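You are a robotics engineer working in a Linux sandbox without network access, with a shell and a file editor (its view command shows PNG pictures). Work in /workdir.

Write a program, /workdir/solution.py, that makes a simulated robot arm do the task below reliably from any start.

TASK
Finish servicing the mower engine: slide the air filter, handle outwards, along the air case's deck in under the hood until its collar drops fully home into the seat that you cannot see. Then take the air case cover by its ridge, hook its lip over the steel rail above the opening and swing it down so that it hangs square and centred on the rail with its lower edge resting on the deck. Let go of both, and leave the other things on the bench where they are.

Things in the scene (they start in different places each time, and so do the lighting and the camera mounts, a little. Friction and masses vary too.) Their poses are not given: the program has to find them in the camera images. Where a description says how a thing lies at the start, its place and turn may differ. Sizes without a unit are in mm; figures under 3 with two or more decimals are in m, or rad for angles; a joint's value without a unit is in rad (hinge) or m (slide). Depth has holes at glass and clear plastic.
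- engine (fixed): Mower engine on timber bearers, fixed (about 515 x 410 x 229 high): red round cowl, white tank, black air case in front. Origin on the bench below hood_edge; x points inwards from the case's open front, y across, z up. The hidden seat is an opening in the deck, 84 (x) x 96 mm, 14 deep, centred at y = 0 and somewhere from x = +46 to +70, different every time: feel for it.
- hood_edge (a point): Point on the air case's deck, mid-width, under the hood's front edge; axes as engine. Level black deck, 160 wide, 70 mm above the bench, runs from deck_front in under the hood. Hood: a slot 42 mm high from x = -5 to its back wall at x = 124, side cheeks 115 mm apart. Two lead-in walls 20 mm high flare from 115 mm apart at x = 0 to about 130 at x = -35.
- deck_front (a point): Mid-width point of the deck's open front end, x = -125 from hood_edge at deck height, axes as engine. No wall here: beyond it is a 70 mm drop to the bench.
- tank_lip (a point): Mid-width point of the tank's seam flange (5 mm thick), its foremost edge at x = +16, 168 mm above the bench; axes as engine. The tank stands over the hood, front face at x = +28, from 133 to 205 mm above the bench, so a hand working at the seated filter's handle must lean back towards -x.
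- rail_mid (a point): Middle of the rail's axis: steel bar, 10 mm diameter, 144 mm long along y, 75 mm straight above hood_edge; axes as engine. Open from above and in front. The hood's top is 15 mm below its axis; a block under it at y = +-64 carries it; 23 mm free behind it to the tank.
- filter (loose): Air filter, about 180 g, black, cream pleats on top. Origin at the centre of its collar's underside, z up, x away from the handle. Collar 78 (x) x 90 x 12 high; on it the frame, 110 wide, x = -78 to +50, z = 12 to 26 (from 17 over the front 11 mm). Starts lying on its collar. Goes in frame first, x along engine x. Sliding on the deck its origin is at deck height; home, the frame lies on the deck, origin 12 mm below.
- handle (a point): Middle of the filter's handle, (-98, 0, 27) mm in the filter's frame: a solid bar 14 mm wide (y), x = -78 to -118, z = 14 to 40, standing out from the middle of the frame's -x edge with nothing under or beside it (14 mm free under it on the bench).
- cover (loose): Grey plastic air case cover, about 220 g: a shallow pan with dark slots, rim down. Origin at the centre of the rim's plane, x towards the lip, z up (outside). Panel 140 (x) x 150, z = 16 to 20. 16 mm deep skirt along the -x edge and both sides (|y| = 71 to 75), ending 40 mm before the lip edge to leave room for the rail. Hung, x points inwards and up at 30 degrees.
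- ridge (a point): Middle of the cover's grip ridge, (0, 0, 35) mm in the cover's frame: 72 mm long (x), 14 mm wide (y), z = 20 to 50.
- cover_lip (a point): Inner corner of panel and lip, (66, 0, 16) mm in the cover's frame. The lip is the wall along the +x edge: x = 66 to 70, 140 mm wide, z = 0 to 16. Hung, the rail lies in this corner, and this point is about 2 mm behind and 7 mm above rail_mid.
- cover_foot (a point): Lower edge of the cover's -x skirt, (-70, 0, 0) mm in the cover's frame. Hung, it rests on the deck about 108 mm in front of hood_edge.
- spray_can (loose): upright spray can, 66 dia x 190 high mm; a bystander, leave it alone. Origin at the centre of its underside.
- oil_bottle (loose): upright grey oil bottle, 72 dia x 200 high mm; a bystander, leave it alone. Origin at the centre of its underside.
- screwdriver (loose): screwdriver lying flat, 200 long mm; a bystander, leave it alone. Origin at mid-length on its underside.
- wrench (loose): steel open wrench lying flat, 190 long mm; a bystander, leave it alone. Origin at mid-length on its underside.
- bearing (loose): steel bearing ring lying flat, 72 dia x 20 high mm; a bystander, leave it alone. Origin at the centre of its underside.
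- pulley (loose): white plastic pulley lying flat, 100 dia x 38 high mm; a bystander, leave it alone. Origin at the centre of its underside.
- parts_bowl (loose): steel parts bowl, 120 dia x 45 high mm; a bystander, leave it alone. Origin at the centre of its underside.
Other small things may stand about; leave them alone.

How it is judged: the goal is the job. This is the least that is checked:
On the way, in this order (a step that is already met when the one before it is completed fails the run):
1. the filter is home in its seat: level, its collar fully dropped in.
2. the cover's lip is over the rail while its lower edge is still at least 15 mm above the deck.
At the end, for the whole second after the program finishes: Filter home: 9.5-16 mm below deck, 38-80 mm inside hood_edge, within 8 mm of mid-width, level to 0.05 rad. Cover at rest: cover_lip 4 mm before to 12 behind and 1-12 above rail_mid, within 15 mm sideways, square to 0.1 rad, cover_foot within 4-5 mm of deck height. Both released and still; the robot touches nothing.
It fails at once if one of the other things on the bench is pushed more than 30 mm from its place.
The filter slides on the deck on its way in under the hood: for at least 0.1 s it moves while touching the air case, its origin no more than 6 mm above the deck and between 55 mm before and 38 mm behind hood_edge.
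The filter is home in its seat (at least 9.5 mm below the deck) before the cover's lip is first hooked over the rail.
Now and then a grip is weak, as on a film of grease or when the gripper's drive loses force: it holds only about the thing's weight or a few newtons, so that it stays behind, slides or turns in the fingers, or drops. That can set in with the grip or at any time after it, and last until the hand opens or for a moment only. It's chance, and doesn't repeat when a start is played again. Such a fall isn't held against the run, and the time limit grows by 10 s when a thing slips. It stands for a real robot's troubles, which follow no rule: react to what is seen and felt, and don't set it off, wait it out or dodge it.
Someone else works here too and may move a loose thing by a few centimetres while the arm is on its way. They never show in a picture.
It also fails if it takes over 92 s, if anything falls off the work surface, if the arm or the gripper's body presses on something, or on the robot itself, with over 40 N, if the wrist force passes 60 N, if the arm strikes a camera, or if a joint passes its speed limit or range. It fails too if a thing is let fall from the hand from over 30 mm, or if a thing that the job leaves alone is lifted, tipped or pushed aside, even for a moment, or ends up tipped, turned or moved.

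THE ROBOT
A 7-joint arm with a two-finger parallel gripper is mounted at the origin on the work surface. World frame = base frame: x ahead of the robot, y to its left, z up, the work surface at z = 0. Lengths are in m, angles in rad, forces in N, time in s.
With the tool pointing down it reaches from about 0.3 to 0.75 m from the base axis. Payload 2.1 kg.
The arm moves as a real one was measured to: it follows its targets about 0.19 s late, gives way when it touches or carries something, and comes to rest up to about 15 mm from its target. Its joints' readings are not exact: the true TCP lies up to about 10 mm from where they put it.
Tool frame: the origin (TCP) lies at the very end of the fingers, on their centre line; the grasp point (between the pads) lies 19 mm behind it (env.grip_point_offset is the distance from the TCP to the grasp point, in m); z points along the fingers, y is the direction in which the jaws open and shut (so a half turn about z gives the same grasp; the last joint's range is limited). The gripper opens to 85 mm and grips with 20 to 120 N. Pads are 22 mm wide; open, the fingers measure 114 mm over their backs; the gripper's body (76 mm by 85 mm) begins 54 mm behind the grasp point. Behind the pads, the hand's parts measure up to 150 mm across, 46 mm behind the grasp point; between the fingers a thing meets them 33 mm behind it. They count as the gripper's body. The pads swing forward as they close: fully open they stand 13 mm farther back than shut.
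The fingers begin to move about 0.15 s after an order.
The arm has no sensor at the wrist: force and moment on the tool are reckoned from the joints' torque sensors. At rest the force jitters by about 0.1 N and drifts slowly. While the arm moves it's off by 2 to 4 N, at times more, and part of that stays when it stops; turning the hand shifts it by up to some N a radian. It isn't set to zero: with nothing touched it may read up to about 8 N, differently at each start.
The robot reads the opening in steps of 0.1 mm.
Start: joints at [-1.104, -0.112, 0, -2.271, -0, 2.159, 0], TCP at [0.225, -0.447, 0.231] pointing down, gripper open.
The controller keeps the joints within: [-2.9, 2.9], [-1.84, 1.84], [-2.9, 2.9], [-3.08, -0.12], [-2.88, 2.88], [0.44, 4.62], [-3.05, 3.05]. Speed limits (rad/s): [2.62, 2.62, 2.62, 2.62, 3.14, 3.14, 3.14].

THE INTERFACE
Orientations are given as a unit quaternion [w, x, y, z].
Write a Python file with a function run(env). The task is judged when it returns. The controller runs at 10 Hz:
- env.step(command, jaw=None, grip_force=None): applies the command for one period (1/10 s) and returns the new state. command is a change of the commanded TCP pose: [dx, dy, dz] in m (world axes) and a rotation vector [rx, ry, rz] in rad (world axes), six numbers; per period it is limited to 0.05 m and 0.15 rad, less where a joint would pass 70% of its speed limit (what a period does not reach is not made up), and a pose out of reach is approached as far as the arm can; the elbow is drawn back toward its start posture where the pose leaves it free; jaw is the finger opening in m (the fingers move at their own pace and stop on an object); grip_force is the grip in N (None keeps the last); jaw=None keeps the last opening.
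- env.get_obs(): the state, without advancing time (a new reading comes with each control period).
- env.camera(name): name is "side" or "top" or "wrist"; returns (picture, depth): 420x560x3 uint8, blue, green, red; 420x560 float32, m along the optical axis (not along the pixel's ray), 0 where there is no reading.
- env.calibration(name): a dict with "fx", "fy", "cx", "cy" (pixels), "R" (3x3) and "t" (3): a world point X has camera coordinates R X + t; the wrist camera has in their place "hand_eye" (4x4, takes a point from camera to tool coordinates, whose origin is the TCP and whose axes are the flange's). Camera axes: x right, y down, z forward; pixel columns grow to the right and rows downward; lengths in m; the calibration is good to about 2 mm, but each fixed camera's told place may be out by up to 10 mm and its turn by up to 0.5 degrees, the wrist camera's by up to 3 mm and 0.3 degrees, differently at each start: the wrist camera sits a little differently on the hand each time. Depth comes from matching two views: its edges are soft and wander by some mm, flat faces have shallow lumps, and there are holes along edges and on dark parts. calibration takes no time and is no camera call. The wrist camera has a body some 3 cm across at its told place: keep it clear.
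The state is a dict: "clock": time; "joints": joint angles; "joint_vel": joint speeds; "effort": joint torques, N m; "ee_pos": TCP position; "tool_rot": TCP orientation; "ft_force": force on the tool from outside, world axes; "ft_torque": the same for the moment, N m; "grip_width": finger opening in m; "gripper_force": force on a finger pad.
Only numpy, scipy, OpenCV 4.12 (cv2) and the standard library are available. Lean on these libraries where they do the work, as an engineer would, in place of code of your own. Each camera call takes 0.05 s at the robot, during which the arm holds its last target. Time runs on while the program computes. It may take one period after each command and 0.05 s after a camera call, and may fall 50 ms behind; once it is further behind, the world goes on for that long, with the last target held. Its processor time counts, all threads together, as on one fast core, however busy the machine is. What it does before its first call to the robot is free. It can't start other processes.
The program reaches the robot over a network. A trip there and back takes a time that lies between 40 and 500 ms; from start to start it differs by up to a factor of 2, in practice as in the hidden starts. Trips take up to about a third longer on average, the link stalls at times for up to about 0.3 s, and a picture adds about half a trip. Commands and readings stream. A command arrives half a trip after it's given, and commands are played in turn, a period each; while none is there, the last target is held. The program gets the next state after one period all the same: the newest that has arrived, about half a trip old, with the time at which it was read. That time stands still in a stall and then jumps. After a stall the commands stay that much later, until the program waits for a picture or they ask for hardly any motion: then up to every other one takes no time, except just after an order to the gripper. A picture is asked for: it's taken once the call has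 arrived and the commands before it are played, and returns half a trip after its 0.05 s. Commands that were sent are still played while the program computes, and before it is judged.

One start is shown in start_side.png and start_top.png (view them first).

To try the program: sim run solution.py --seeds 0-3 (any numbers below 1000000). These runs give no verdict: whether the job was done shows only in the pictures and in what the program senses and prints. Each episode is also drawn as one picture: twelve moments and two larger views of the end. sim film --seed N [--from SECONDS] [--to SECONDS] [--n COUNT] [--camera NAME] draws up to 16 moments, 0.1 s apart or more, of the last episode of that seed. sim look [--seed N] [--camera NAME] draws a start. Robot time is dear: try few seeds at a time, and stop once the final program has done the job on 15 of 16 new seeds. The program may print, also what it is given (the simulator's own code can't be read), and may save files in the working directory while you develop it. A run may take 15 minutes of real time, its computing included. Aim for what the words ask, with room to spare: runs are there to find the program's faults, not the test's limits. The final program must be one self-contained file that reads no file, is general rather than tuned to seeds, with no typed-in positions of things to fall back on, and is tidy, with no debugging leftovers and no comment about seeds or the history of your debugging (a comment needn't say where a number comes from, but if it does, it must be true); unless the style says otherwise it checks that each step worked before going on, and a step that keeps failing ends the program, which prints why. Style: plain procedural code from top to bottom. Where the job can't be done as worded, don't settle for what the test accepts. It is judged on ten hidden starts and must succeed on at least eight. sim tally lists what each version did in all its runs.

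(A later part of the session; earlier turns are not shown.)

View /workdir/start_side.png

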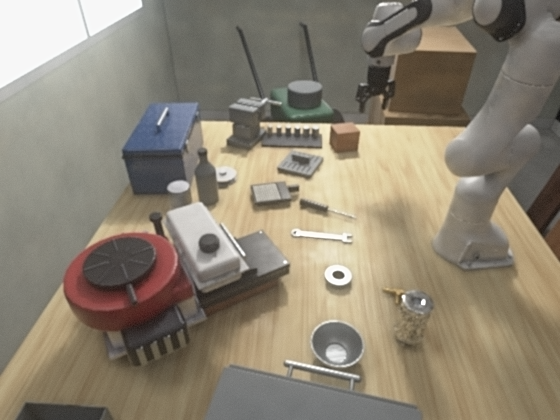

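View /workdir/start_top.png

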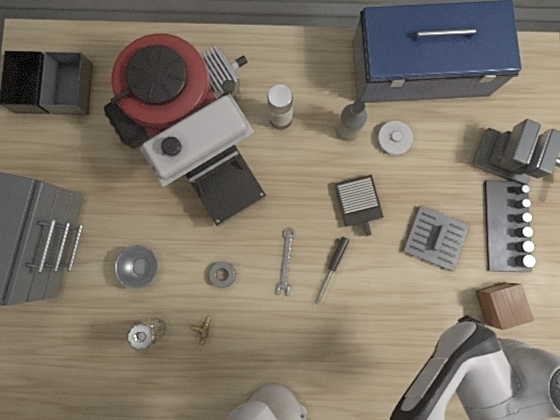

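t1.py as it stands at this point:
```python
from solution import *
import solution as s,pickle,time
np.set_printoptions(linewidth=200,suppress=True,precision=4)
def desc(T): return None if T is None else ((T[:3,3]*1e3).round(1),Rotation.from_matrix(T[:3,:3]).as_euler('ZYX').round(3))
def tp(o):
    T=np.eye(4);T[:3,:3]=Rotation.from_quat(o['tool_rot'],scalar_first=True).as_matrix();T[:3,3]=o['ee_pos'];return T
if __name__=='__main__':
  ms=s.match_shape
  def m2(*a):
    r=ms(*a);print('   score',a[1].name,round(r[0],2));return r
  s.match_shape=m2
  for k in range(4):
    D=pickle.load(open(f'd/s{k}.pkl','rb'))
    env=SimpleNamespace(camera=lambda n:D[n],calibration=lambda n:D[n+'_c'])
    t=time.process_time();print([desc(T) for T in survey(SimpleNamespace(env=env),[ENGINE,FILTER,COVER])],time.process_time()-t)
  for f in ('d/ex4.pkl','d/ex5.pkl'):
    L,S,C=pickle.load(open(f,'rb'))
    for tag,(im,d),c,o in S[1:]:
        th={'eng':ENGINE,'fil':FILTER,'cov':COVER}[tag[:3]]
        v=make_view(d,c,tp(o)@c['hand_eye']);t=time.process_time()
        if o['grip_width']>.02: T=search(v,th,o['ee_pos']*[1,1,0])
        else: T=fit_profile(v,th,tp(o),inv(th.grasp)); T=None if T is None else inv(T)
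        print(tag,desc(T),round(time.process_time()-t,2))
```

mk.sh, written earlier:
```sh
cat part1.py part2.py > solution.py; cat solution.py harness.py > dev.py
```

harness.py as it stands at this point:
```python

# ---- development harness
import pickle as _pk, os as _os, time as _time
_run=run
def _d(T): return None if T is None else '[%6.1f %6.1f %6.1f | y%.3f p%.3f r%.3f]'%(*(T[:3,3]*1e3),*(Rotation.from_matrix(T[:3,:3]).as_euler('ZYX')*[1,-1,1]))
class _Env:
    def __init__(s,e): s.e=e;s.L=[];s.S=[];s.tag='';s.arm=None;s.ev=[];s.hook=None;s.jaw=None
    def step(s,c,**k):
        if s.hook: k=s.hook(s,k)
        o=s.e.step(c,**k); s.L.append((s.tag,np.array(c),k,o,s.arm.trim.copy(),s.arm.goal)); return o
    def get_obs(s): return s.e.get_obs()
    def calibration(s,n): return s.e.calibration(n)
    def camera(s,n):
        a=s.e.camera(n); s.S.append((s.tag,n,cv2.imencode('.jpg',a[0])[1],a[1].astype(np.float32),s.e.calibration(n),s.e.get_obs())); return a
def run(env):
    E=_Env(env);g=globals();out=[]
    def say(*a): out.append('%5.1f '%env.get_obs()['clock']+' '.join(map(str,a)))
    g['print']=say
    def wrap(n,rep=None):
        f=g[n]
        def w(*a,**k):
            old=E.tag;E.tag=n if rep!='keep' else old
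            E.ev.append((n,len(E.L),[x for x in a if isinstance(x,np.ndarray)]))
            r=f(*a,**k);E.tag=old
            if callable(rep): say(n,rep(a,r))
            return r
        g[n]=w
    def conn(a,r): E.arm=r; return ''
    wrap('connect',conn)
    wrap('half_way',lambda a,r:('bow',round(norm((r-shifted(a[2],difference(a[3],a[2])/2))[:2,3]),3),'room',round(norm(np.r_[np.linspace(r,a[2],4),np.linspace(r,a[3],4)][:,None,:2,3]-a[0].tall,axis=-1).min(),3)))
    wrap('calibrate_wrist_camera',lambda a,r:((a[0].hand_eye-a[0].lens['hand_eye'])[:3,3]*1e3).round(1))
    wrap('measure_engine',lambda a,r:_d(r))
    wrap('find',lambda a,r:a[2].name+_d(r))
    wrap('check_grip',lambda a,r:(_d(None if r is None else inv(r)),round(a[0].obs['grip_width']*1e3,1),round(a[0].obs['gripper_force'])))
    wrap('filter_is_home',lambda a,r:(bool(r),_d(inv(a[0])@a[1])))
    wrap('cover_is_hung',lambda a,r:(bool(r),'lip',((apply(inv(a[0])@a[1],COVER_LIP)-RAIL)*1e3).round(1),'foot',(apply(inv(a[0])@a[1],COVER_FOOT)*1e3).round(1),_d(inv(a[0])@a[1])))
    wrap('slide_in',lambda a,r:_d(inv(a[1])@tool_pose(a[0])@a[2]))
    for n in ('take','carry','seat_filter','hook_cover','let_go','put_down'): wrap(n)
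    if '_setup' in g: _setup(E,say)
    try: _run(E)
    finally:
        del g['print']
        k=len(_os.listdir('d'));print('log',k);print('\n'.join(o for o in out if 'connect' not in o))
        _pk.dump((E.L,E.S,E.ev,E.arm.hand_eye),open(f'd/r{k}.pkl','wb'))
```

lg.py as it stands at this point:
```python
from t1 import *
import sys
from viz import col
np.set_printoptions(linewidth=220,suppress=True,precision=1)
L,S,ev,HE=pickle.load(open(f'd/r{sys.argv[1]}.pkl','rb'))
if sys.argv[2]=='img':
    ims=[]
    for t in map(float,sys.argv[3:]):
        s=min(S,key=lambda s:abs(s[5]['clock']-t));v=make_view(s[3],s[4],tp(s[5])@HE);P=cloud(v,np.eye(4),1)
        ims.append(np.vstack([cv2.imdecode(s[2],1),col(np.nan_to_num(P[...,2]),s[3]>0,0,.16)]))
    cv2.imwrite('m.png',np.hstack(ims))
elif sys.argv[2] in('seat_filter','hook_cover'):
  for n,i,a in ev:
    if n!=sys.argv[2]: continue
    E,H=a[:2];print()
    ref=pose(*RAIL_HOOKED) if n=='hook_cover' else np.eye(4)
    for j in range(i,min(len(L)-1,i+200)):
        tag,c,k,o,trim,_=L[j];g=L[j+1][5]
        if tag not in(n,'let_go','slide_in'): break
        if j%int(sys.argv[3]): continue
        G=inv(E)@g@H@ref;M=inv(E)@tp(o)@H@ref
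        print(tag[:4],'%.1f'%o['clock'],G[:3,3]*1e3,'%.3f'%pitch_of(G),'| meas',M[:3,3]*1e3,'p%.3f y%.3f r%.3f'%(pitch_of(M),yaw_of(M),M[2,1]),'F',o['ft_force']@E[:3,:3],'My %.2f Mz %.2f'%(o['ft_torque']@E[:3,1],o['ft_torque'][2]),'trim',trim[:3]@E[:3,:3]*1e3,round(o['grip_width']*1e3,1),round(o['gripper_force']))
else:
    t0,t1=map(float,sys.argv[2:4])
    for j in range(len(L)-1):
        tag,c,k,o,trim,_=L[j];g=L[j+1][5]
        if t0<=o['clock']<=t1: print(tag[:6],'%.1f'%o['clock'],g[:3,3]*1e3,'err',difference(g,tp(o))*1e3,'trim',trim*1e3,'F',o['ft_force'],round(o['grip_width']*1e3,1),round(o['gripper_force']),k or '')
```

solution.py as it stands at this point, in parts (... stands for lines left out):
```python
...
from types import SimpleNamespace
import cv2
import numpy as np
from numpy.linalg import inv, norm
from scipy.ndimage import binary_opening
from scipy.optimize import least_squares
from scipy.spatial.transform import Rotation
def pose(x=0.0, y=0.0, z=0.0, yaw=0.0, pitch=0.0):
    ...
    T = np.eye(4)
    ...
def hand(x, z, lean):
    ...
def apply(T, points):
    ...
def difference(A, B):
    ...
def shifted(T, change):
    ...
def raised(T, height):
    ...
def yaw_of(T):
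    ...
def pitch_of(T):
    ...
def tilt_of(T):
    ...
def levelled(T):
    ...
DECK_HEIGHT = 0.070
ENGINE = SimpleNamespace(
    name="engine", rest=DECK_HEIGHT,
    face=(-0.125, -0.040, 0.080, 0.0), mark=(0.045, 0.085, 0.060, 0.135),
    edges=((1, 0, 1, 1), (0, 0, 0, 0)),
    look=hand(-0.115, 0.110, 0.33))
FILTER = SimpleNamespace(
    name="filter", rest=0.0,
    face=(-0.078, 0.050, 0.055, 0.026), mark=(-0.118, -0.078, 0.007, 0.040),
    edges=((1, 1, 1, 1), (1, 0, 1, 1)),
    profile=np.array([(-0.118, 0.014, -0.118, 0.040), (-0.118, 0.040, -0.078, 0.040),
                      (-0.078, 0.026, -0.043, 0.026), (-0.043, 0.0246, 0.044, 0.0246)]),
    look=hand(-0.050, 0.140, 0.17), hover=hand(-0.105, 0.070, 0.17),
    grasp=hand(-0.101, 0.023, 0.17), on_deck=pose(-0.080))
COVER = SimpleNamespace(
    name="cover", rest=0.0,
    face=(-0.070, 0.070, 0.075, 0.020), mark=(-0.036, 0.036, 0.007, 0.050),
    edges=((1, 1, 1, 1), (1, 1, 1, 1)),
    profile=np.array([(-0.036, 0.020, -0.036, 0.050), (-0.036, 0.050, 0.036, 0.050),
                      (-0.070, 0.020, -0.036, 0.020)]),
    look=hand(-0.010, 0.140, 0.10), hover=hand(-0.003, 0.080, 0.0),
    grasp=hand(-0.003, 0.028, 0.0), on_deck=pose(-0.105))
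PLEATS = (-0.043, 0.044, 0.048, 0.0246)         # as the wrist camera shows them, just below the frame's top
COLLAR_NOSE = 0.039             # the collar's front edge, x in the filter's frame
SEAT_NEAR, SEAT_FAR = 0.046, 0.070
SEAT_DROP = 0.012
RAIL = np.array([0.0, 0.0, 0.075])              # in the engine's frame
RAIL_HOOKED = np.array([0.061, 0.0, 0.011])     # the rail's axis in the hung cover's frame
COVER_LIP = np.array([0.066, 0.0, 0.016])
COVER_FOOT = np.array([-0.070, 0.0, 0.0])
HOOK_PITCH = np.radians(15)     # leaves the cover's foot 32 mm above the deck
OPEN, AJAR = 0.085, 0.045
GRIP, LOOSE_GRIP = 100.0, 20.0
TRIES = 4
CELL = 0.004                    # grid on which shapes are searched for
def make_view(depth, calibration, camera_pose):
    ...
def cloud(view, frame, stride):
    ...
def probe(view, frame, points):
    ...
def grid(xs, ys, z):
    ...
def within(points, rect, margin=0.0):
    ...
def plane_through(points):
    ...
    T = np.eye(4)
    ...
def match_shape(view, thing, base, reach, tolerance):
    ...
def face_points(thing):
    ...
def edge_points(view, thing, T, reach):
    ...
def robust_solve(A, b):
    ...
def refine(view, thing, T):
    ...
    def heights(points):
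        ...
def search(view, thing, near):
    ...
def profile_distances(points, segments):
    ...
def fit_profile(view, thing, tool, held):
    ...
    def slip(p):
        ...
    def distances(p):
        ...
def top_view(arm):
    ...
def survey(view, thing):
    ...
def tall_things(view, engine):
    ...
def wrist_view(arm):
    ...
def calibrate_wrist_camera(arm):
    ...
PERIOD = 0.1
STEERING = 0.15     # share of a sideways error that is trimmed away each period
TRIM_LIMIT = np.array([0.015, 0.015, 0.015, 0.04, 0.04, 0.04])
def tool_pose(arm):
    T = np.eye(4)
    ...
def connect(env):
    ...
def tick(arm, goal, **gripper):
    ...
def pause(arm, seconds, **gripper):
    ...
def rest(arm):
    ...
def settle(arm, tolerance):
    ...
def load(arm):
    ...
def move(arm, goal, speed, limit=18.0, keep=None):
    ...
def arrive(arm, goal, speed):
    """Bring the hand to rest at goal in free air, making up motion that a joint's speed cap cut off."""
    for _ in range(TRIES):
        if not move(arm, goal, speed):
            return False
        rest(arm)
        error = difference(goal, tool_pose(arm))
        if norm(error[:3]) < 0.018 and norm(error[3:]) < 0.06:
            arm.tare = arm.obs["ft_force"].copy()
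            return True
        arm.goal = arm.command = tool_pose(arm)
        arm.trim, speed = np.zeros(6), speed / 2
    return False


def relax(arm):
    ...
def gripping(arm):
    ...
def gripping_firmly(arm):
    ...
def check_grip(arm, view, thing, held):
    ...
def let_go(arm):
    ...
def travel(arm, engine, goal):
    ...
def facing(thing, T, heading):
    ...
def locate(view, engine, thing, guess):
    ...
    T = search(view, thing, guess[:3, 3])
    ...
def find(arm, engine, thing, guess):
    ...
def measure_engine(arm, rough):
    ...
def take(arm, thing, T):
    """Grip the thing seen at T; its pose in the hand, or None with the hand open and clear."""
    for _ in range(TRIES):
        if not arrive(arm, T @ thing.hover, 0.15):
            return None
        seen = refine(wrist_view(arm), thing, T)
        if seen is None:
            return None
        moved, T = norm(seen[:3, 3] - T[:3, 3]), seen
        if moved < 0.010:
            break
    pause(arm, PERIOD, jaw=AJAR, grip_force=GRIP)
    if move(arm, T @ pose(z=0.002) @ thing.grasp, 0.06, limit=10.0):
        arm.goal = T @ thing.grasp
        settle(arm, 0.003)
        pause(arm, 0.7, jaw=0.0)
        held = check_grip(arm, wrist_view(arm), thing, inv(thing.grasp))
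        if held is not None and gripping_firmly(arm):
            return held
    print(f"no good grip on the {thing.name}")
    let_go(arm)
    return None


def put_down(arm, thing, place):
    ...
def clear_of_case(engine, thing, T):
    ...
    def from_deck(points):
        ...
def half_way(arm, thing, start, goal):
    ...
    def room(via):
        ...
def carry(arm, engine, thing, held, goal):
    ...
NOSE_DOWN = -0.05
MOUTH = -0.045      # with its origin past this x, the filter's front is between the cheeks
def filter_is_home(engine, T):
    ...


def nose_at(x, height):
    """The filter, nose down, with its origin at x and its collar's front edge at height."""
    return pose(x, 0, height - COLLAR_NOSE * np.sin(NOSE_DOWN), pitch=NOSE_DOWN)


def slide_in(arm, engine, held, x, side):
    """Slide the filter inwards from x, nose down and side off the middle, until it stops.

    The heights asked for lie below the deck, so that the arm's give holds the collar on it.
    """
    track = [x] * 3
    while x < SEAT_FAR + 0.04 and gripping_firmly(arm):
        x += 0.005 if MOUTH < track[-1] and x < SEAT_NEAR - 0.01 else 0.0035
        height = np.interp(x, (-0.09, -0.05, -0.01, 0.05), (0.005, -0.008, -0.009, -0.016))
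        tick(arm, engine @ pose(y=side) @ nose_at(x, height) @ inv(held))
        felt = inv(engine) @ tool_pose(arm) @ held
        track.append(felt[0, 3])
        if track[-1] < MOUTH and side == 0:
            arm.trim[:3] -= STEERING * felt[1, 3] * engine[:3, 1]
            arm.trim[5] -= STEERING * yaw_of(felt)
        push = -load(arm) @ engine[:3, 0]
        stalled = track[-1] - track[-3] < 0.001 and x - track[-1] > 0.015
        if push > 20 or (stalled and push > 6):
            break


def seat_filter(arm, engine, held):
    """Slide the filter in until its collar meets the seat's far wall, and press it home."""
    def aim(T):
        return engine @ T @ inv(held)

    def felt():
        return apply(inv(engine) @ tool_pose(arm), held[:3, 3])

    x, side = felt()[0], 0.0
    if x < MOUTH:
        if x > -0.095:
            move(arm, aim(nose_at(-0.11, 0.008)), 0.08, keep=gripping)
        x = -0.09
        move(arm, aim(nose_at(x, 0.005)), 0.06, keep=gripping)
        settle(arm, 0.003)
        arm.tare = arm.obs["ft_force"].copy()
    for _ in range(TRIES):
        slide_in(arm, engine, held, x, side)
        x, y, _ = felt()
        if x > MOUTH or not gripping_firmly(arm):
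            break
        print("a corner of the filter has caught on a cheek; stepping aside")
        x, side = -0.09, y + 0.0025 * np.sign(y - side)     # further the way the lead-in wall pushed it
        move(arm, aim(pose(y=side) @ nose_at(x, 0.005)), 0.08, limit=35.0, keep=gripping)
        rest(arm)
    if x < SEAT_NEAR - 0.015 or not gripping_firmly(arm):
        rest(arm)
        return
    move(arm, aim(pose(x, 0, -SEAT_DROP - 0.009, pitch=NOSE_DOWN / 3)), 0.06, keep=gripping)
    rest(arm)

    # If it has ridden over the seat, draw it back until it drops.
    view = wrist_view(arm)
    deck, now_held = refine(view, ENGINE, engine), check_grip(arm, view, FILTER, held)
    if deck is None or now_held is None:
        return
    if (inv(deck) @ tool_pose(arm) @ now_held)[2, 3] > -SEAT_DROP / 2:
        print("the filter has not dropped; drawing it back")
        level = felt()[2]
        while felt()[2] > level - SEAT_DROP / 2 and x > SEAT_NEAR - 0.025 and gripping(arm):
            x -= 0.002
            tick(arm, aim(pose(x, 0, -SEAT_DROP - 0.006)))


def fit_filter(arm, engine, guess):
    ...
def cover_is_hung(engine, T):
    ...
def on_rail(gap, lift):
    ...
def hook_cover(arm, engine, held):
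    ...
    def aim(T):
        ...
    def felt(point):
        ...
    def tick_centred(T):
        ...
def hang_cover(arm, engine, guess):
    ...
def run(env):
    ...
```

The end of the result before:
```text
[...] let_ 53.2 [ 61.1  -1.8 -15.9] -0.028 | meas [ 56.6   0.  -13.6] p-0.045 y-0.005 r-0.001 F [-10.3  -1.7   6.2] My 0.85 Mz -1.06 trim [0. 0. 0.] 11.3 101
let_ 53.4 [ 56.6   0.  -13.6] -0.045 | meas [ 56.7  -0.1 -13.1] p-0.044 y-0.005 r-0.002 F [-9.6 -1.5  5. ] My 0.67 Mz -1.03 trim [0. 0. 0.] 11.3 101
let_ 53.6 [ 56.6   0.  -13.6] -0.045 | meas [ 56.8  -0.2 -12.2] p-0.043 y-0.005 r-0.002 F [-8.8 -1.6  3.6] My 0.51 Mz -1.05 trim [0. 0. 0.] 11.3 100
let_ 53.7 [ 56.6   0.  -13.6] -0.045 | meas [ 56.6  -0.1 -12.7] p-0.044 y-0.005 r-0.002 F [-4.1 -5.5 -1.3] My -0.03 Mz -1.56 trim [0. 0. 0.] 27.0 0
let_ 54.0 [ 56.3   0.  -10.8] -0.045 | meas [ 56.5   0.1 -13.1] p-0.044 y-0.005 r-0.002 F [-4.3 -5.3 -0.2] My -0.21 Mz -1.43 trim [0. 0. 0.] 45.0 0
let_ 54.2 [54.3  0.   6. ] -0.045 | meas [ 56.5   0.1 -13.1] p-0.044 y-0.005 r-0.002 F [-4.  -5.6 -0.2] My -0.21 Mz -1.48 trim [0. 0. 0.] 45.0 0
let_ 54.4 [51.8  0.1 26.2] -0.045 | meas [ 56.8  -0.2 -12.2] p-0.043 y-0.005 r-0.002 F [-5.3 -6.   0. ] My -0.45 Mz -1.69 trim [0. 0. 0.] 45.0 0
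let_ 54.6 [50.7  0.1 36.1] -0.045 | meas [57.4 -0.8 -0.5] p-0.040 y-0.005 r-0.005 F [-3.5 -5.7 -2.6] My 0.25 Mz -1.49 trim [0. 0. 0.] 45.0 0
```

```bash
cd /workdir && cat bias.py; cat ed.py; sim tally | tail -50; cat > ck.py <<'E'
from t1 import *
import glob
np.set_printoptions(linewidth=220,suppress=True,precision=1)
for k in range(10,35):
    try: L,S,ev,HE=pickle.load(open(f'd/r{k}.pkl','rb'))
    except Exception as e: continue
    for n,i,a in ev:
        if n!='seat_filter': continue
        E,H=a[:2];rows=[]
        for j in range(i,len(L)-1):
            tag,c,kk,o,trim,_=L[j]
            if tag not in(n,'slide_in'): break
            M=inv(E)@tp(o)@H;F=o['ft_force']@E[:3,:3];G=inv(E)@L[j+1][5]@H
            rows.append([M[0,3]*1e3,(M[1,3]+.05*yaw_of(M))*1e3,yaw_of(M)*1e3,F[0],F[1],o['ft_torque'][2]-.15*F[1],G[1,3]*1e3,G[0,3]*1e3])
        r=np.array(rows)
        if len(r)<10: continue
        ins=np.where(r[:,0]>-56.5)[0]
        if not len(ins): continue
        a0=ins[0]
        seat=np.where(r[:,0]>20)[0]
        print(k,'y before',r[a0-6:a0+1,1],'caught' if r[min(a0+4,len(r)-1),0]<-50 else '', 'y inside', r[seat[0],1].round(1) if len(seat) else None,'y end',r[-1,1].round(1))
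        if r[min(a0+4,len(r)-1),0]<-50:
            print('     Fx',r[a0-4:a0+8,3],'\n     Mz',r[a0-4:a0+8,5]*10,'\n     yaw',r[a0-4:a0+8,2],'\n     y',r[a0-4:a0+12,1],'\n     gy',r[a0-4:a0+12,6])
E
python3 ck.py
```

```text

_sf=seat_filter
def seat_filter(arm,engine,held): return _sf(arm,engine@pose(y=BIAS),held)
def hang_cover(*a): pass
def rep(s,a,b):
    assert s.count(a)==1,(a,s.count(a)); return s.replace(a,b)
def between(s,a,b,new):
    i=s.index(a);j=s.index(b,i);return s[:i]+new+s[j:]
versions 1-13: 19 runs
version 14, devb.py: 1 runs, on seeds 12; peak wrist force 22 N, highest fall 0 mm, largest shift of a thing to be left alone 0 mm
version 15, devb.py: 1 runs, on seeds 12; peak wrist force 14 N, highest fall 0 mm, largest shift of a thing to be left alone 0 mm
version 16, devb.py: 1 runs, on seeds 13; peak wrist force 17 N, highest fall 0 mm, largest shift of a thing to be left alone 0 mm
version 17, dev.py: 6 runs, on seeds 14-19; peak wrist force 15 N, highest fall 1 mm, largest shift of a thing to be left alone 0 mm
version 18, devb.py: 1 runs, on seeds 13; peak wrist force 14 N, highest fall 0 mm, largest shift of a thing to be left alone 0 mm
version 19, devb.py: 1 runs, on seeds 20; peak wrist force 14 N, highest fall 0 mm, largest shift of a thing to be left alone 0 mm
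version 20, devb.py: 1 runs, on seeds 21; peak wrist force 15 N, highest fall 0 mm, largest shift of a thing to be left alone 0 mm
version 21, devs_22.py: 1 runs, on seeds 22; peak wrist force 32 N, highest fall 1 mm, largest shift of a thing to be left alone 0 mm
version 22, devs_22.py: 1 runs, on seeds 22; peak wrist force 14 N, highest fall 0 mm, largest shift of a thing to be left alone 0 mm
version 23, devs_23.py: 1 runs, on seeds 23; peak wrist force 14 N, highest fall 1 mm, largest shift of a thing to be left alone 0 mm
version 24, solution.py as it stands: 4 runs, on seeds 100-103; peak wrist force 17 N, highest fall 1 mm, largest shift of a thing to be left alone 0 mm
version 25, dev.py: 1 runs, on seeds 101; peak wrist force 17 N, highest fall 0 mm, largest shift of a thing to be left alone 0 mm
10 y before [0.8 1.4 1.8 1.7 1.1 0.7 0.4]  y inside 0.1 y end 0.2
11 y before [ 1.5  2.   2.2  2.1  1.2  0.3 -0.3]  y inside -2.1 y end -2.2
12 y before [ 1.3  1.8  2.1  1.9  1.   0.4 -0.3]  y inside -1.3 y end -1.4
13 y before [0.7 1.4 2.  2.4 2.3 1.5 0.9]  y inside 0.2 y end -0.2
14 y before [ 0.3  0.6  0.8  0.9  0.7  0.1 -0.3]  y inside -0.5 y end 0.8
15 y before [0.2 0.9 1.6 1.6 0.8 0.4 0. ]  y inside -1.8 y end -2.0
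16 y before [0.9 1.7 2.2 2.4 1.7 1.  0.5]  y inside None y end -0.3
16 y before []  y inside None y end 1.9
16 y before [] caught y inside 0.5 y end -2.4
     Fx [] 
     Mz [] 
     yaw [] 
     y [] 
     gy []
17 y before [0.5 0.9 1.1 1.1 1.1 0.7 0.6]  y inside 0.7 y end 1.4
18 y before [6.1 6.1 6.  5.4 4.5 3.8 2.7] caught y inside 2.0 y end 2.2
     Fx [ -2.   -1.6  -2.1  -1.2  -4.3  -5.2  -6.5  -8.4 -10.6 -11.5 -10.6  -9.1] 
     Mz [-0.6 -1.1 -1.5 -1.5  2.1  2.2  3.   2.9  3.6  5.3  4.9  4.8] 
     yaw [ 0.7  0.1 -0.8 -1.5 -0.6  1.5  3.8  6.2  8.6 11.1 11.8 11.7] 
     y [6.  5.4 4.5 3.8 2.7 2.1 2.1 2.  1.7 1.4 1.3 1.2 1.  1.  1.  0.9] 
     gy [5.  5.  5.  5.  5.  5.  5.  4.9 4.6 4.2 3.7 3.3 2.9 2.6 2.5 2.5]
19 y before [-4.7 -5.2 -5.5 -4.8 -4.2 -3.5 -2.8] caught y inside None y end -4.7
     Fx [ 1.7  0.4  0.1  0.5 -4.4 -5.3 -6.7 -8.3 -9.5 -7.7 -6.6 -4.7] 
     Mz [ -5.1  -2.6  -2.4  -5.9  -8.6  -9.8 -10.3 -10.7 -10.3 -10.9 -11.5 -10.4] 
     yaw [ 0.8  2.8  4.2  5.7  5.7  4.4  3.4  2.1  0.6  0.4  0.3 -0.6] 
     y [-5.5 -4.8 -4.2 -3.5 -2.8 -3.  -3.  -3.  -2.9 -3.  -3.2 -3.7 -4.2 -4.7 -5.  -5.9] 
     gy [-6.  -6.  -6.  -6.  -6.  -6.  -6.  -5.9 -5.6 -5.2 -4.8 -4.3 -3.9 -3.6 -3.5 -3.5]
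19 y before [-5.4 -5.6 -6.  -5.9 -5.2 -4.5 -3.9] caught y inside None y end -12.3
     Fx [  1.5   0.5  -0.5  -0.1  -1.2  -5.7  -6.9  -9.3 -10.8 -10.9 -10.3  -9.6] 
     Mz [-4.9 -3.5 -3.1 -2.9 -2.9 -4.4 -5.6 -5.5 -5.2 -4.1 -4.  -4.4] 
     yaw [ 0.   0.9  2.6  4.   5.1  3.1  2.1  0.8 -0.7 -1.8 -1.8 -1.9] 
     y [-6.  -5.9 -5.2 -4.5 -3.9 -3.5 -3.6 -3.4 -3.3 -3.3 -3.3 -3.4 -3.5 -4.3 -4.8 -5.5] 
     gy [-6.  -6.  -6.  -6.  -6.  -6.  -6.  -6.1 -6.4 -6.8 -7.2 -7.7 -8.1 -8.4 -8.5 -8.5]
19 y before [-5.3 -5.7 -6.1 -5.9 -5.1 -4.5 -3.7] caught y inside -1.0 y end -0.5
     Fx [  1.6   0.5   0.2   0.1  -3.6  -5.4  -7.2  -8.1 -10.2  -9.   -8.6  -6.3] 
     Mz [-4.5 -3.5 -2.7 -2.5 -4.9 -6.3 -5.4 -7.2 -7.3 -6.7 -7.5 -7. ] 
     yaw [-0.1  1.   2.7  3.9  4.1  1.8  0.9 -0.4 -2.2 -2.6 -2.6 -2.7] 
     y [-6.1 -5.9 -5.1 -4.5 -3.7 -3.8 -3.8 -3.6 -3.5 -3.5 -3.5 -3.5 -3.7 -4.1 -4.4 -5.3] 
     gy [-6.  -6.  -6.  -6.  -6.  -6.  -6.  -5.9 -5.6 -5.2 -4.8 -4.3 -3.9 -3.6 -3.5 -3.5]
20 y before [-4.7 -5.1 -5.6 -4.8 -4.1 -3.5 -2.9] caught y inside -1.2 y end -1.1
     Fx [ 0.6  0.2  0.6  0.4 -4.2 -5.3 -6.7 -8.6 -8.9 -7.5 -6.8 -3.9] 
     Mz [ -2.4  -2.8  -5.4  -5.8  -9.1  -9.  -10.2 -10.4 -10.3 -11.1 -11.2  -9.9] 
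     yaw [ 0.8  2.9  4.5  5.8  5.7  4.4  3.5  2.   0.5  0.3  0.2 -0.6] 
     y [-5.6 -4.8 -4.1 -3.5 -2.9 -3.1 -3.1 -3.  -3.  -3.1 -3.2 -3.7 -4.2 -4.6 -5.  -6.2] 
     gy [-6.  -6.  -6.  -6.  -6.  -6.  -6.  -5.8 -5.3 -4.6 -3.8 -2.9 -2.1 -1.4 -0.9 -0.8]
21 y before [-2.7 -2.6 -2.5 -2.6 -2.9 -3.2 -3.4] caught y inside 2.4 y end 2.1
     Fx [  2.2   1.6   0.5   0.3  -3.3  -5.8  -5.2  -7.5  -9.9 -12.7 -13.2 -13.2] 
     Mz [ -6.   -7.5  -6.2  -6.8  -6.2  -6.6  -7.9  -6.8  -8.9 -10.7 -11.8 -11.8] 
     yaw [ 0.5  0.5  0.3  0.2 -0.  -1.7 -2.3 -3.6 -5.3 -6.8 -8.3 -8.3] 
     y [-2.5 -2.6 -2.9 -3.2 -3.4 -3.2 -3.2 -3.  -2.9 -2.7 -2.6 -2.6 -2.6 -2.8 -3.3 -3.9] 
     gy [-3.5 -3.5 -3.5 -3.5 -3.5 -3.5 -3.5 -3.5 -3.4 -3.2 -2.8 -2.4 -1.9 -1.4 -1.  -0.7]
22 y before [ 1.   0.9  0.6 -0.1 -0.6 -0.9 -1.2]  y inside -2.1 y end -1.7
23 y before [ 1.   1.   0.8  0.3 -0.  -0.4 -0.7]  y inside -0.6 y end 0.3
24 y before [ 0.9  1.   1.   0.8  0.4 -0.2 -0.5]  y inside -0.1 y end 0.2
25 y before [ 1.6  1.5  1.4  0.7 -0.  -0.6 -1.1]  y inside -1.8 y end -2.4
26 y before [ 1.   0.9  0.7  0.3 -0.  -0.3 -0.5]  y inside 0.1 y end 0.8
27 y before [ 0.1 -0.  -0.1 -0.2 -0.2 -0.2 -0.2]  y inside 1.3 y end 1.7
28 y before [-2.8 -2.7 -2.7 -2.8 -3.1 -3.4 -3.6] caught y inside -1.4 y end -1.2
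     Fx [  1.3   0.5   0.3   0.7  -0.8  -4.6  -5.7  -5.7  -8.8  -9.5 -10.2  -9.6] 
     Mz [-5.9 -4.5 -3.5 -0.4 -7.  -7.2 -8.8 -8.8 -6.8 -9.  -8.9 -8. ] 
     yaw [ 0.5  0.4  0.3  0.1  0.4 -0.3 -1.1 -1.1 -4.  -5.4 -6.4 -6.6] 
     y [-2.7 -2.8 -3.1 -3.4 -3.6 -3.2 -3.3 -3.3 -2.9 -2.9 -2.8 -2.8 -2.9 -3.4 -4.  -4.5] 
     gy [-3.5 -3.5 -3.5 -3.5 -3.5 -3.5 -3.5 -3.5 -3.4 -3.1 -2.8 -2.3 -1.9 -1.4 -1.1 -0.8]
29 y before [5.7 5.2 4.6 4.  3.5 3.2 2.9]  y inside 1.9 y end 2.7
30 y before [0.6 0.8 0.9 0.8 0.7 0.6 0.5]  y inside 0.9 y end -3.0
32 y before [ 0.4 -0.2 -0.3 -1.  -1.4 -1.8 -2.1]  y inside -1.2 y end -0.1
33 y before [ 0.7  0.6  0.2  0.  -0.2 -0.3 -0.4]  y inside 0.2 y end 1.1
34 y before [ 1.4  0.6 -0.1 -0.7 -1.3 -1.7 -1.9] caught y inside None y end -8.9
     Fx [ -4.9  -5.9  -5.9  -4.4 -10.1 -11.1 -12.6 -13.9 -14.9 -13.2 -11.1  -8.1] 
     Mz [ -7.1  -8.1  -7.2  -6.1  -9.7  -9.4  -9.4  -9.5 -10.4 -10.4 -11.   -8.7] 
     yaw [-0.  -0.4 -0.8 -1.2 -2.2 -3.5 -4.3 -5.4 -6.9 -7.1 -7.3 -8.5] 
     y [-0.1 -0.7 -1.3 -1.7 -1.9 -2.2 -2.3 -2.3 -2.3 -2.4 -2.6 -3.2 -4.3 -5.  -5.8 -7.3] 
     gy [ 0.   0.   0.   0.   0.   0.   0.  -0.2 -0.6 -1.2 -1.9 -2.7 -3.4 -4.  -4.5 -4.6]
34 y before [ 0.7  0.3  0.  -0.3 -0.7 -1.  -1.2]  y inside -1.8 y end -0.3
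```

```bash
cd /workdir && cp solution.py sol_v24.py && python3 - <<'E'
from ed import *
s=open('solution.py').read()
s=rep(s,'''def seat_filter(arm, engine, held):
''','''def work_off_cheek(arm, engine, held):
    """Sweep the filter sideways under a light push until its caught corner slips in; False if it doesn't."""
    def felt():
        return apply(inv(engine) @ tool_pose(arm), held[:3, 3])

    x, y, _ = felt()
    for sweep in np.interp(np.arange(40), (0, 10, 15, 20, 23, 33), (0, 0.015, 0.015, 0, 0, -0.015)):
        tick(arm, engine @ pose(y=y - sweep * np.sign(y)) @ nose_at(x + 0.012, -0.006) @ inv(held))
        if felt()[0] > x + 0.004 or not gripping_firmly(arm):
            break
    return felt()[0] > x + 0.004


def seat_filter(arm, engine, held):
''')
s=rep(s,"    x, side = felt()[0], 0.0\n","    x = felt()[0]\n")
s=between(s,'''    for _ in range(TRIES):
        slide_in(''','''    if x < SEAT_NEAR - 0.015''','''    slide_in(arm, engine, held, x, 0.0)
    if felt()[0] < MOUTH and gripping_firmly(arm):
        print("a corner of the filter has caught on a cheek; working it off")
        if work_off_cheek(arm, engine, held):
            slide_in(arm, engine, held, *felt()[:2])
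    x = felt()[0]
''')
open('solution.py','w').write(s)
E
sed -i "s/'seat_filter','hook_cover','let_go','put_down'): wrap(n)/'seat_filter','hook_cover','let_go','put_down','work_off_cheek'): wrap(n)/" harness.py
sed -i "s/'let_go','slide_in'/'let_go','slide_in','work_off_cheek'/" lg.py
sh mk.sh; (cat solution.py; echo "BIAS=0.0"; cat bias.py harness.py) > devb.py;  sim run devb.py --seeds 101 | tee o.txt; N=$(grep -o 'log [0-9]*' o.txt | cut -d' ' -f2); python3 lg.py $N seat_filter 1 | sed -n '28,90p'
```

```text
seed 101: ran (44.18 s, 0.92 s of it while the program computed)
  peaks (forces smoothed over 0.04 s; joint_speed as a share of its limit): {'wrist_N': 14.39, 'joint_speed': 0.28}
  printed:
    log 35
      0.1 calibrate_wrist_camera [-0.8  1.   0. ]
      5.1 measure_engine [ 619.7   99.8   74.5 | y0.692 p-0.001 r-0.015]
      7.3 find filter[ 447.3 -322.2    4.0 | y0.377 p-0.010 r-0.015]
     12.6 check_grip ('[-102.5   -0.0   24.2 | y0.000 p0.167 r3.142]', 11.3, 100)
     12.6 half_way ('bow', np.float64(0.0), 'room', np.float64(0.233))
     13.1 check_grip ('[-102.5   -0.0   24.2 | y0.000 p0.174 r3.142]', 11.3, 100)
     13.8 check_grip ('[-102.5   -0.0   24.1 | y0.000 p0.176 r3.142]', 11.3, 100)
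     15.0 check_grip ('[-102.6   -0.0   24.0 | y0.000 p0.177 r3.142]', 11.3, 100)
     16.3 check_grip ('[-102.6   -0.0   24.1 | y0.000 p0.176 r3.142]', 11.3, 100)
     19.6 slide_in [ -54.1   -2.2   -1.3 | y-0.004 p-0.050 r-0.005]
     19.6 a corner of the filter has caught on a cheek; working it off
     27.0 filter_is_home (False, '[ -56.8   -4.4    0.1 | y0.012 p0.002 r0.000]')
     27.0 the filter is not home yet
     31.8 check_grip ('[ -99.7   -0.0   24.4 | y0.000 p0.163 r3.142]', 11.3, 100)
     38.5 slide_in [  56.9    0.7   -9.6 | y0.001 p-0.054 r0.004]
     39.8 check_grip ('[ -99.8   -0.0   24.4 | y0.000 p0.130 r3.142]', 11.3, 101)
     42.9 filter_is_home (True, '[  55.8   -0.5  -11.9 | y-0.001 p-0.002 r0.002]')
     42.9 the filter is home, 56 mm under the hood and 11.9 mm below the deck
seed 101 drawn, picture: /workdir/pics/film_40_101.png
1 run
slid 18.9 [-58.5   0.   -3.3] -0.050 | meas [-68.3  -0.1   1.6] p-0.050 y-0.000 r-0.002 F [-4.9 -6.4 -2.2] My 0.11 Mz -1.67 trim [ 6.1 -7.1  3.6] 11.3 100
slid 19.1 [-55.    0.   -4.4] -0.050 | meas [-64.4  -0.7   1.3] p-0.049 y-0.000 r-0.002 F [-4.9 -5.9 -2.7] My 0.24 Mz -1.58 trim [ 6.1 -7.1  3.6] 11.3 100
slid 19.2 [-51.5   0.   -5.6] -0.050 | meas [-60.7  -1.2   1. ] p-0.048 y-0.001 r-0.003 F [-6.4 -6.6 -1.9] My -0.01 Mz -1.82 trim [ 6.1 -7.   3.6] 11.3 100
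slid 19.3 [-48.    0.   -6.1] -0.050 | meas [-56.6  -1.7   0.7] p-0.047 y-0.001 r-0.004 F [-6.  -4.6 -1. ] My -0.09 Mz -1.35 trim [ 6.1 -6.8  3.6] 11.3 100
slid 19.4 [-44.5   0.   -6.2] -0.050 | meas [-53.9  -1.9   0. ] p-0.047 y-0.002 r-0.004 F [-10.3  -4.4   1.6] My 1.41 Mz -1.57 trim [ 6.1 -6.5  3.6] 11.3 100
slid 19.5 [-41.    0.   -6.3] -0.050 | meas [-54.2  -2.   -1.3] p-0.049 y-0.004 r-0.004 F [-11.3  -4.6   3.7] My 1.05 Mz -1.65 trim [ 6.1 -6.3  3.6] 11.3 101
slid 19.6 [-37.5   0.   -6.4] -0.050 | meas [-54.1  -2.2  -1.3] p-0.050 y-0.004 r-0.005 F [-12.7  -4.2   3.9] My 1.56 Mz -1.60 trim [ 6.1 -6.   3.6] 11.3 101
work 19.7 [-42.1  -2.2  -4.1] -0.050 | meas [-53.9  -2.1  -1.4] p-0.052 y-0.005 r-0.006 F [-14.6  -3.4   3.8] My 2.11 Mz -1.56 trim [ 6.1 -5.6  3.6] 11.3 101
work 19.8 [-42.1  -0.7  -4.1] -0.050 | meas [-53.9  -2.1  -1.6] p-0.053 y-0.006 r-0.007 F [-13.4  -2.9   4.2] My 1.77 Mz -1.47 trim [ 6.1 -5.6  3.6] 11.3 101
work 19.9 [-42.1   0.8  -4.1] -0.050 | meas [-53.9  -2.1  -1.6] p-0.053 y-0.006 r-0.007 F [-13.2  -2.8   4.1] My 1.78 Mz -1.47 trim [ 6.1 -5.6  3.6] 11.3 101
work 20.0 [-42.1   2.3  -4.1] -0.050 | meas [-53.9  -2.1  -1.6] p-0.053 y-0.006 r-0.007 F [-13.4  -2.9   4.3] My 1.86 Mz -1.45 trim [ 6.1 -5.6  3.6] 11.3 101
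work 20.1 [-42.1   3.8  -4.1] -0.050 | meas [-53.9  -2.1  -1.6] p-0.053 y-0.006 r-0.007 F [-13.7  -3.4   4.4] My 1.95 Mz -1.50 trim [ 6.1 -5.6  3.6] 11.3 101
work 20.2 [-42.1   5.3  -4.1] -0.050 | meas [-53.9  -2.   -1.7] p-0.053 y-0.006 r-0.007 F [-14.4  -3.4   4.8] My 2.02 Mz -1.49 trim [ 6.1 -5.6  3.6] 11.3 101
work 20.2 [-42.1   6.8  -4.1] -0.050 | meas [-53.8  -1.9  -1.7] p-0.053 y-0.007 r-0.007 F [-14.9  -3.2   5.3] My 1.97 Mz -1.51 trim [ 6.1 -5.6  3.6] 11.3 101
work 20.4 [-42.1   8.3  -4.1] -0.050 | meas [-53.7  -1.7  -1.8] p-0.054 y-0.008 r-0.007 F [-15.6  -3.5   5.3] My 2.12 Mz -1.58 trim [ 6.1 -5.6  3.6] 11.3 101
work 20.5 [-42.1   9.8  -4.1] -0.050 | meas [-53.5  -1.3  -1.9] p-0.054 y-0.010 r-0.006 F [-15.7  -3.    5.3] My 2.24 Mz -1.49 trim [ 6.1 -5.6  3.6] 11.3 101
work 20.6 [-42.1  11.3  -4.1] -0.050 | meas [-53.3  -1.1  -2. ] p-0.055 y-0.011 r-0.005 F [-15.5  -2.9   5.8] My 2.39 Mz -1.44 trim [ 6.1 -5.6  3.6] 11.3 101
work 20.6 [-42.1  12.8  -4.1] -0.050 | meas [-53.2  -0.8  -2.2] p-0.055 y-0.013 r-0.005 F [-16.6  -3.4   6.6] My 2.12 Mz -1.62 trim [ 6.1 -5.6  3.6] 11.3 101
work 20.8 [-42.1  12.8  -4.1] -0.050 | meas [-53.   -0.4  -2.3] p-0.055 y-0.015 r-0.005 F [-16.4  -4.    7. ] My 1.99 Mz -1.75 trim [ 6.1 -5.6  3.6] 11.3 101
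work 20.9 [-42.1  12.8  -4.1] -0.050 | meas [-52.8  -0.1  -2.2] p-0.055 y-0.018 r-0.004 F [-16.9  -4.9   6.6] My 1.99 Mz -2.01 trim [ 6.1 -5.6  3.6] 11.3 101
work 21.0 [-42.1  12.8  -4.1] -0.050 | meas [-52.7   0.   -2.1] p-0.055 y-0.019 r-0.004 F [-16.8  -5.1   6.3] My 1.96 Mz -2.04 trim [ 6.1 -5.6  3.6] 11.3 101
work 21.1 [-42.1  12.8  -4.1] -0.050 | meas [-52.6   0.   -2.1] p-0.055 y-0.020 r-0.004 F [-16.8  -5.    6.2] My 2.01 Mz -2.02 trim [ 6.1 -5.6  3.6] 11.3 101
work 21.1 [-42.1  12.8  -4.1] -0.050 | meas [-52.7   0.   -2.1] p-0.056 y-0.020 r-0.004 F [-16.6  -5.    6.3] My 1.98 Mz -2.01 trim [ 6.1 -5.6  3.6] 11.3 101
work 21.3 [-42.1   9.8  -4.1] -0.050 | meas [-52.7   0.   -2.1] p-0.056 y-0.020 r-0.005 F [-16.6  -5.1   6.2] My 1.98 Mz -2.00 trim [ 6.1 -5.6  3.6] 11.3 101
work 21.4 [-42.1   6.8  -4.1] -0.050 | meas [-52.7  -0.   -2.1] p-0.056 y-0.020 r-0.005 F [-15.9  -4.5   6.2] My 1.75 Mz -1.96 trim [ 6.1 -5.6  3.6] 11.3 101
work 21.5 [-42.1   3.8  -4.1] -0.050 | meas [-52.7  -0.1  -2.1] p-0.056 y-0.020 r-0.005 F [-14.7  -4.5   5.9] My 1.42 Mz -1.97 trim [ 6.1 -5.6  3.6] 11.3 101
work 21.6 [-42.1   0.8  -4.1] -0.050 | meas [-52.8  -0.2  -2.1] p-0.056 y-0.020 r-0.005 F [-14.2  -3.7   5.7] My 1.22 Mz -1.94 trim [ 6.1 -5.6  3.6] 11.3 101
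work 21.7 [-42.1  -2.2  -4.1] -0.050 | meas [-52.8  -0.6  -2. ] p-0.056 y-0.020 r-0.005 F [-13.6  -2.2   5.3] My 1.30 Mz -1.61 trim [ 6.1 -5.6  3.6] 11.3 101
work 21.8 [-42.1  -2.2  -4.1] -0.050 | meas [-53.   -1.2  -1.8] p-0.056 y-0.021 r-0.006 F [-13.5  -1.4   4.5] My 1.51 Mz -1.41 trim [ 6.1 -5.6  3.6] 11.3 101
work 21.9 [-42.1  -2.2  -4.1] -0.050 | meas [-53.   -1.5  -1.8] p-0.055 y-0.022 r-0.006 F [-13.7  -0.9   4.4] My 1.46 Mz -1.30 trim [ 6.1 -5.6  3.6] 11.3 101
work 22.0 [-42.1  -2.2  -4.1] -0.050 | meas [-53.1  -1.5  -1.8] p-0.056 y-0.022 r-0.006 F [-14.   -0.8   4.6] My 1.44 Mz -1.35 trim [ 6.1 -5.6  3.6] 11.3 101
work 22.1 [-42.1  -3.7  -4.1] -0.050 | meas [-53.1  -1.5  -1.8] p-0.056 y-0.022 r-0.006 F [-13.8  -0.9   4.6] My 1.42 Mz -1.35 trim [ 6.1 -5.6  3.6] 11.3 101
work 22.2 [-42.1  -5.2  -4.1] -0.050 | meas [-53.1  -1.6  -1.7] p-0.056 y-0.022 r-0.006 F [-13.8  -0.9   4.6] My 1.43 Mz -1.32 trim [ 6.1 -5.6  3.6] 11.3 101
work 22.3 [-42.1  -6.7  -4.1] -0.050 | meas [-53.1  -1.7  -1.7] p-0.056 y-0.022 r-0.006 F [-13.4  -0.1   4.4] My 1.53 Mz -1.14 trim [ 6.1 -5.6  3.6] 11.3 101
work 22.4 [-42.1  -8.2  -4.1] -0.050 | meas [-53.3  -2.1  -1.5] p-0.056 y-0.021 r-0.005 F [-13.    0.2   3.8] My 1.53 Mz -1.05 trim [ 6.1 -5.6  3.6] 11.3 101
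work 22.5 [-42.1  -9.7  -4.1] -0.050 | meas [-53.5  -2.4  -1.2] p-0.057 y-0.019 r-0.005 F [-12.7   0.3   3.9] My 1.52 Mz -1.03 trim [ 6.1 -5.6  3.6] 11.3 101
work 22.6 [-42.1 -11.2  -4.1] -0.050 | meas [-53.7  -2.8  -1.1] p-0.058 y-0.017 r-0.005 F [-12.4   0.9   4.4] My 1.51 Mz -0.87 trim [ 6.1 -5.6  3.6] 11.3 101
work 22.6 [-42.1 -12.7  -4.1] -0.050 | meas [-54.   -3.2  -1.2] p-0.058 y-0.015 r-0.004 F [-12.4   1.1   4.7] My 1.48 Mz -0.78 trim [ 6.1 -5.6  3.6] 11.3 101
work 22.8 [-42.1 -14.2  -4.1] -0.050 | meas [-54.3  -3.6  -1.4] p-0.059 y-0.012 r-0.004 F [-13.    1.4   5.2] My 1.42 Mz -0.76 trim [ 6.1 -5.6  3.6] 11.3 101
work 22.9 [-42.1 -15.7  -4.1] -0.050 | meas [-54.5  -4.   -1.4] p-0.060 y-0.009 r-0.003 F [-12.8   1.9   4.6] My 1.64 Mz -0.63 trim [ 6.1 -5.6  3.6] 11.3 101
work 23.0 [-42.1 -17.2  -4.1] -0.050 | meas [-54.8  -4.4  -1.5] p-0.061 y-0.006 r-0.003 F [-12.3   2.1   5. ] My 1.68 Mz -0.55 trim [ 6.1 -5.6  3.6] 11.3 101
work 23.1 [-42.1 -17.2  -4.1] -0.050 | meas [-55.1  -4.8  -1.6] p-0.062 y-0.003 r-0.002 F [-12.7   3.1   5.2] My 1.73 Mz -0.36 trim [ 6.1 -5.6  3.6] 11.3 101
work 23.2 [-42.1 -17.2  -4.1] -0.050 | meas [-55.3  -5.2  -1.6] p-0.063 y-0.001 r-0.002 F [-13.1   2.8   3.9] My 1.97 Mz -0.43 trim [ 6.1 -5.6  3.6] 11.3 101
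work 23.3 [-42.1 -17.2  -4.1] -0.050 | meas [-55.5  -5.3  -1.7] p-0.064 y0.001 r-0.001 F [-13.8   2.8   4.1] My 1.91 Mz -0.44 trim [ 6.1 -5.6  3.6] 11.3 101
work 23.4 [-42.1 -17.2  -4.1] -0.050 | meas [-55.5  -5.3  -1.7] p-0.064 y0.002 r-0.001 F [-13.8   3.2   3.8] My 1.98 Mz -0.40 trim [ 6.1 -5.6  3.6] 11.3 101
work 23.5 [-42.1 -17.2  -4.1] -0.050 | meas [-55.5  -5.4  -1.7] p-0.064 y0.002 r-0.001 F [-13.8   2.9   3.9] My 1.92 Mz -0.45 trim [ 6.1 -5.6  3.6] 11.3 101
work 23.6 [-42.1 -17.2  -4.1] -0.050 | meas [-55.5  -5.3  -1.7] p-0.064 y0.002 r-0.001 F [-13.8   3.1   4. ] My 1.92 Mz -0.44 trim [ 6.1 -5.6  3.6] 11.3 101
seat 23.7 [-42.1 -17.2  -4.1] -0.050 | meas [-55.5  -5.4  -1.7] p-0.064 y0.002 r-0.001 F [-13.8   2.9   4. ] My 1.91 Mz -0.45 trim [ 6.1 -5.6  3.6] 11.3 101
seat 23.8 [-42.1 -17.2  -4.1] -0.050 | meas [-55.5  -5.4  -1.7] p-0.064 y0.002 r-0.001 F [-13.9   3.1   3.9] My 1.92 Mz -0.43 trim [ 6.1 -5.6  3.6] 11.3 101
seat 23.9 [-42.1 -17.2  -4.1] -0.050 | meas [-55.5  -5.4  -1.7] p-0.064 y0.002 r-0.001 F [-14.1   3.1   4.1] My 1.91 Mz -0.47 trim [ 6.1 -5.6  3.6] 11.3 101
seat 24.0 [-42.1 -17.2  -4.1] -0.050 | meas [-55.5  -5.4  -1.7] p-0.064 y0.002 r-0.001 F [-14.    2.9   3.8] My 1.92 Mz -0.47 trim [ 6.1 -5.6  3.6] 11.3 101
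seat 24.1 [-35.8 -24.   -0.1] -0.046 | meas [-55.5  -5.4  -1.7] p-0.064 y0.002 r-0.001 F [-13.8   3.1   4. ] My 1.92 Mz -0.47 trim [ 6.1 -5.6  3.6] 11.3 101
let_ 24.2 [-38.9 -21.1  -0.3] -0.049 | meas [-55.5  -5.3  -1.7] p-0.064 y0.002 r-0.001 F [-13.8   3.1   4.1] My 1.90 Mz -0.48 trim [0. 0. 0.] 11.3 101
let_ 24.3 [-45.7 -14.7  -0.9] -0.055 | meas [-55.6  -5.3  -1.7] p-0.064 y0.002 r-0.001 F [-13.3   2.7   3.8] My 1.75 Mz -0.48 trim [0. 0. 0.] 11.3 101
let_ 24.4 [-52.5  -8.3  -1.4] -0.061 | meas [-55.6  -5.1  -1.8] p-0.064 y0.003 r-0.001 F [-11.9   1.6   3.9] My 1.42 Mz -0.57 trim [0. 0. 0.] 11.3 101
let_ 24.5 [-55.5  -5.4  -1.7] -0.064 | meas [-55.8  -4.8  -1.9] p-0.065 y0.004 r-0.000 F [-10.3   0.5   4.2] My 0.91 Mz -0.64 trim [0. 0. 0.] 11.3 101
let_ 24.6 [-55.5  -5.4  -1.7] -0.064 | meas [-55.9  -4.5  -2.1] p-0.065 y0.004 r0.000 F [-9.  -0.3  4.1] My 0.54 Mz -0.72 trim [0. 0. 0.] 11.3 101
let_ 24.7 [-55.5  -5.4  -1.7] -0.064 | meas [-55.9  -4.3  -1.9] p-0.065 y0.004 r-0.000 F [-8.  -1.3  3.6] My 0.41 Mz -0.90 trim [0. 0. 0.] 11.3 101
let_ 24.8 [-55.5  -5.4  -1.7] -0.064 | meas [-56.2  -4.4  -2. ] p-0.066 y0.004 r0.000 F [-3.  -5.2 -1.4] My 0.14 Mz -1.38 trim [0. 0. 0.] 23.3 0
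let_ 24.9 [-55.5  -5.4  -1.7] -0.064 | meas [-56.7  -5.2  -2.1] p-0.066 y0.002 r0.000 F [-2.5 -5.  -1.4] My 0.22 Mz -1.23 trim [0. 0. 0.] 38.3 0
let_ 25.0 [-55.5  -5.4  -1.7] -0.064 | meas [-57.1  -5.7  -2.1] p-0.066 y0.001 r0.000 F [-3.  -4.5 -1.4] My 0.19 Mz -1.17 trim [0. 0. 0.] 45.0 0
let_ 25.1 [-55.8  -5.4   1.1] -0.064 | meas [-57.1  -5.8  -2.1] p-0.066 y0.001 r-0.000 F [-2.7 -4.4 -1.3] My 0.14 Mz -1.19 trim [0. 0. 0.] 45.0 0
let_ 25.2 [-56.6  -5.3   8.2] -0.064 | meas [-57.1  -5.8  -2.1] p-0.066 y0.001 r-0.000 F [-2.8 -4.4 -1.4] My 0.16 Mz -1.17 trim [0. 0. 0.] 45.0 0
```

```bash
cd /workdir && cp sol_v24.py solution.py && python3 - <<'E'
from ed import *
s=open('solution.py').read()
s=between(s,'def slide_in(','''    if x < SEAT_NEAR - 0.015''','''def slide_in(arm, engine, held, side):
    """Slide the filter inwards, nose down and side off the middle, until it stops; the poses felt.

    The heights asked for lie below the deck, so that the arm's give holds the collar on it.
    """
    def aim(x, height):
        return engine @ pose(y=side) @ nose_at(x, height) @ inv(held)

    def felt():
        return inv(engine) @ tool_pose(arm) @ held

    x = felt()[0, 3]
    if x < MOUTH:       # line up from behind, so that the joints' friction acts as it will in the slide
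        if x > -0.095:
            move(arm, aim(-0.11, 0.008), 0.08, limit=35.0, keep=gripping)
        x = -0.09
        move(arm, aim(x, 0.005), 0.06, keep=gripping)
        settle(arm, 0.003)
        arm.tare = arm.obs["ft_force"].copy()
    track = [felt()] * 3
    while x < SEAT_FAR + 0.04 and gripping_firmly(arm):
        x += 0.005 if MOUTH < track[-1][0, 3] and x < SEAT_NEAR - 0.01 else 0.0035
        tick(arm, aim(x, np.interp(x, (-0.09, -0.05, -0.01, 0.05), (0.005, -0.008, -0.009, -0.016))))
        track.append(felt())
        reached, y, _ = track[-1][:3, 3]
        if reached < MOUTH:
            arm.trim[:3] -= STEERING * (y - side) * engine[:3, 1]
            arm.trim[5] -= STEERING * yaw_of(track[-1])
        push = -load(arm) @ engine[:3, 0]
        stalled = reached - track[-3][0, 3] < 0.001 and x - reached > 0.015
        if push > 20 or (stalled and push > 6):
            break
    return track


def seat_filter(arm, engine, held):
    """Slide the filter in until its collar meets the seat's far wall, and press it home."""
    def aim(T):
        return engine @ T @ inv(held)

    def felt():
        return inv(engine) @ tool_pose(arm) @ held

    side = 0.0
    for _ in range(TRIES):
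        track = slide_in(arm, engine, held, side)
        x = track[-1][0, 3]
        if x > MOUTH or not gripping_firmly(arm):
            break
        print("a corner of the filter has caught on a cheek; stepping aside")
        pause(arm, 0.3)
        touch = next(T for T in track if T[0, 3] > x - 0.003)
        side -= 0.003 * np.sign(yaw_of(felt()) - yaw_of(touch))     # the push turns it towards that cheek
''')
s=rep(s,'''        level = felt()[2]
        while felt()[2] > level''','''        level = felt()[2, 3]
        while felt()[2, 3] > level''')
open('solution.py','w').write(s)
E
sh mk.sh; (cat solution.py; echo "BIAS=0.0"; cat bias.py harness.py) > devb.py;  sim run devb.py --seeds 101 | tee o.txt; N=$(grep -o 'log [0-9]*' o.txt | cut -d' ' -f2); python3 lg.py $N seat_filter 2 | sed -n '14,70p'
```

```text
seed 101: stopped at 0.00 s: the program stopped with an error, or used up its computing time (0.0 s)
  peaks (forces smoothed over 0.04 s; joint_speed as a share of its limit): {'wrist_N': 0.0, 'joint_speed': 0.0}
  printed:
    Traceback (most recent call last):
      File "/workdir/devb.py", line 903, in run
        for n in ('take','carry','seat_filter','hook_cover','let_go','put_down','work_off_cheek'): wrap(n)
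                                                                                                   ~~~~^^^
      File "/workdir/devb.py", line 885, in wrap
        f=g[n]
          ~^^^
    KeyError: 'work_off_cheek'
1 run
Traceback (most recent call last):
  File "/workdir/lg.py", line 5, in <module>
    L,S,ev,HE=pickle.load(open(f'd/r{sys.argv[1]}.pkl','rb'))
                          ~~~~^^^^^^^^^^^^^^^^^^^^^^^^^^^^^^
FileNotFoundError: [Errno 2] No such file or directory: 'd/rseat_filter.pkl'
```

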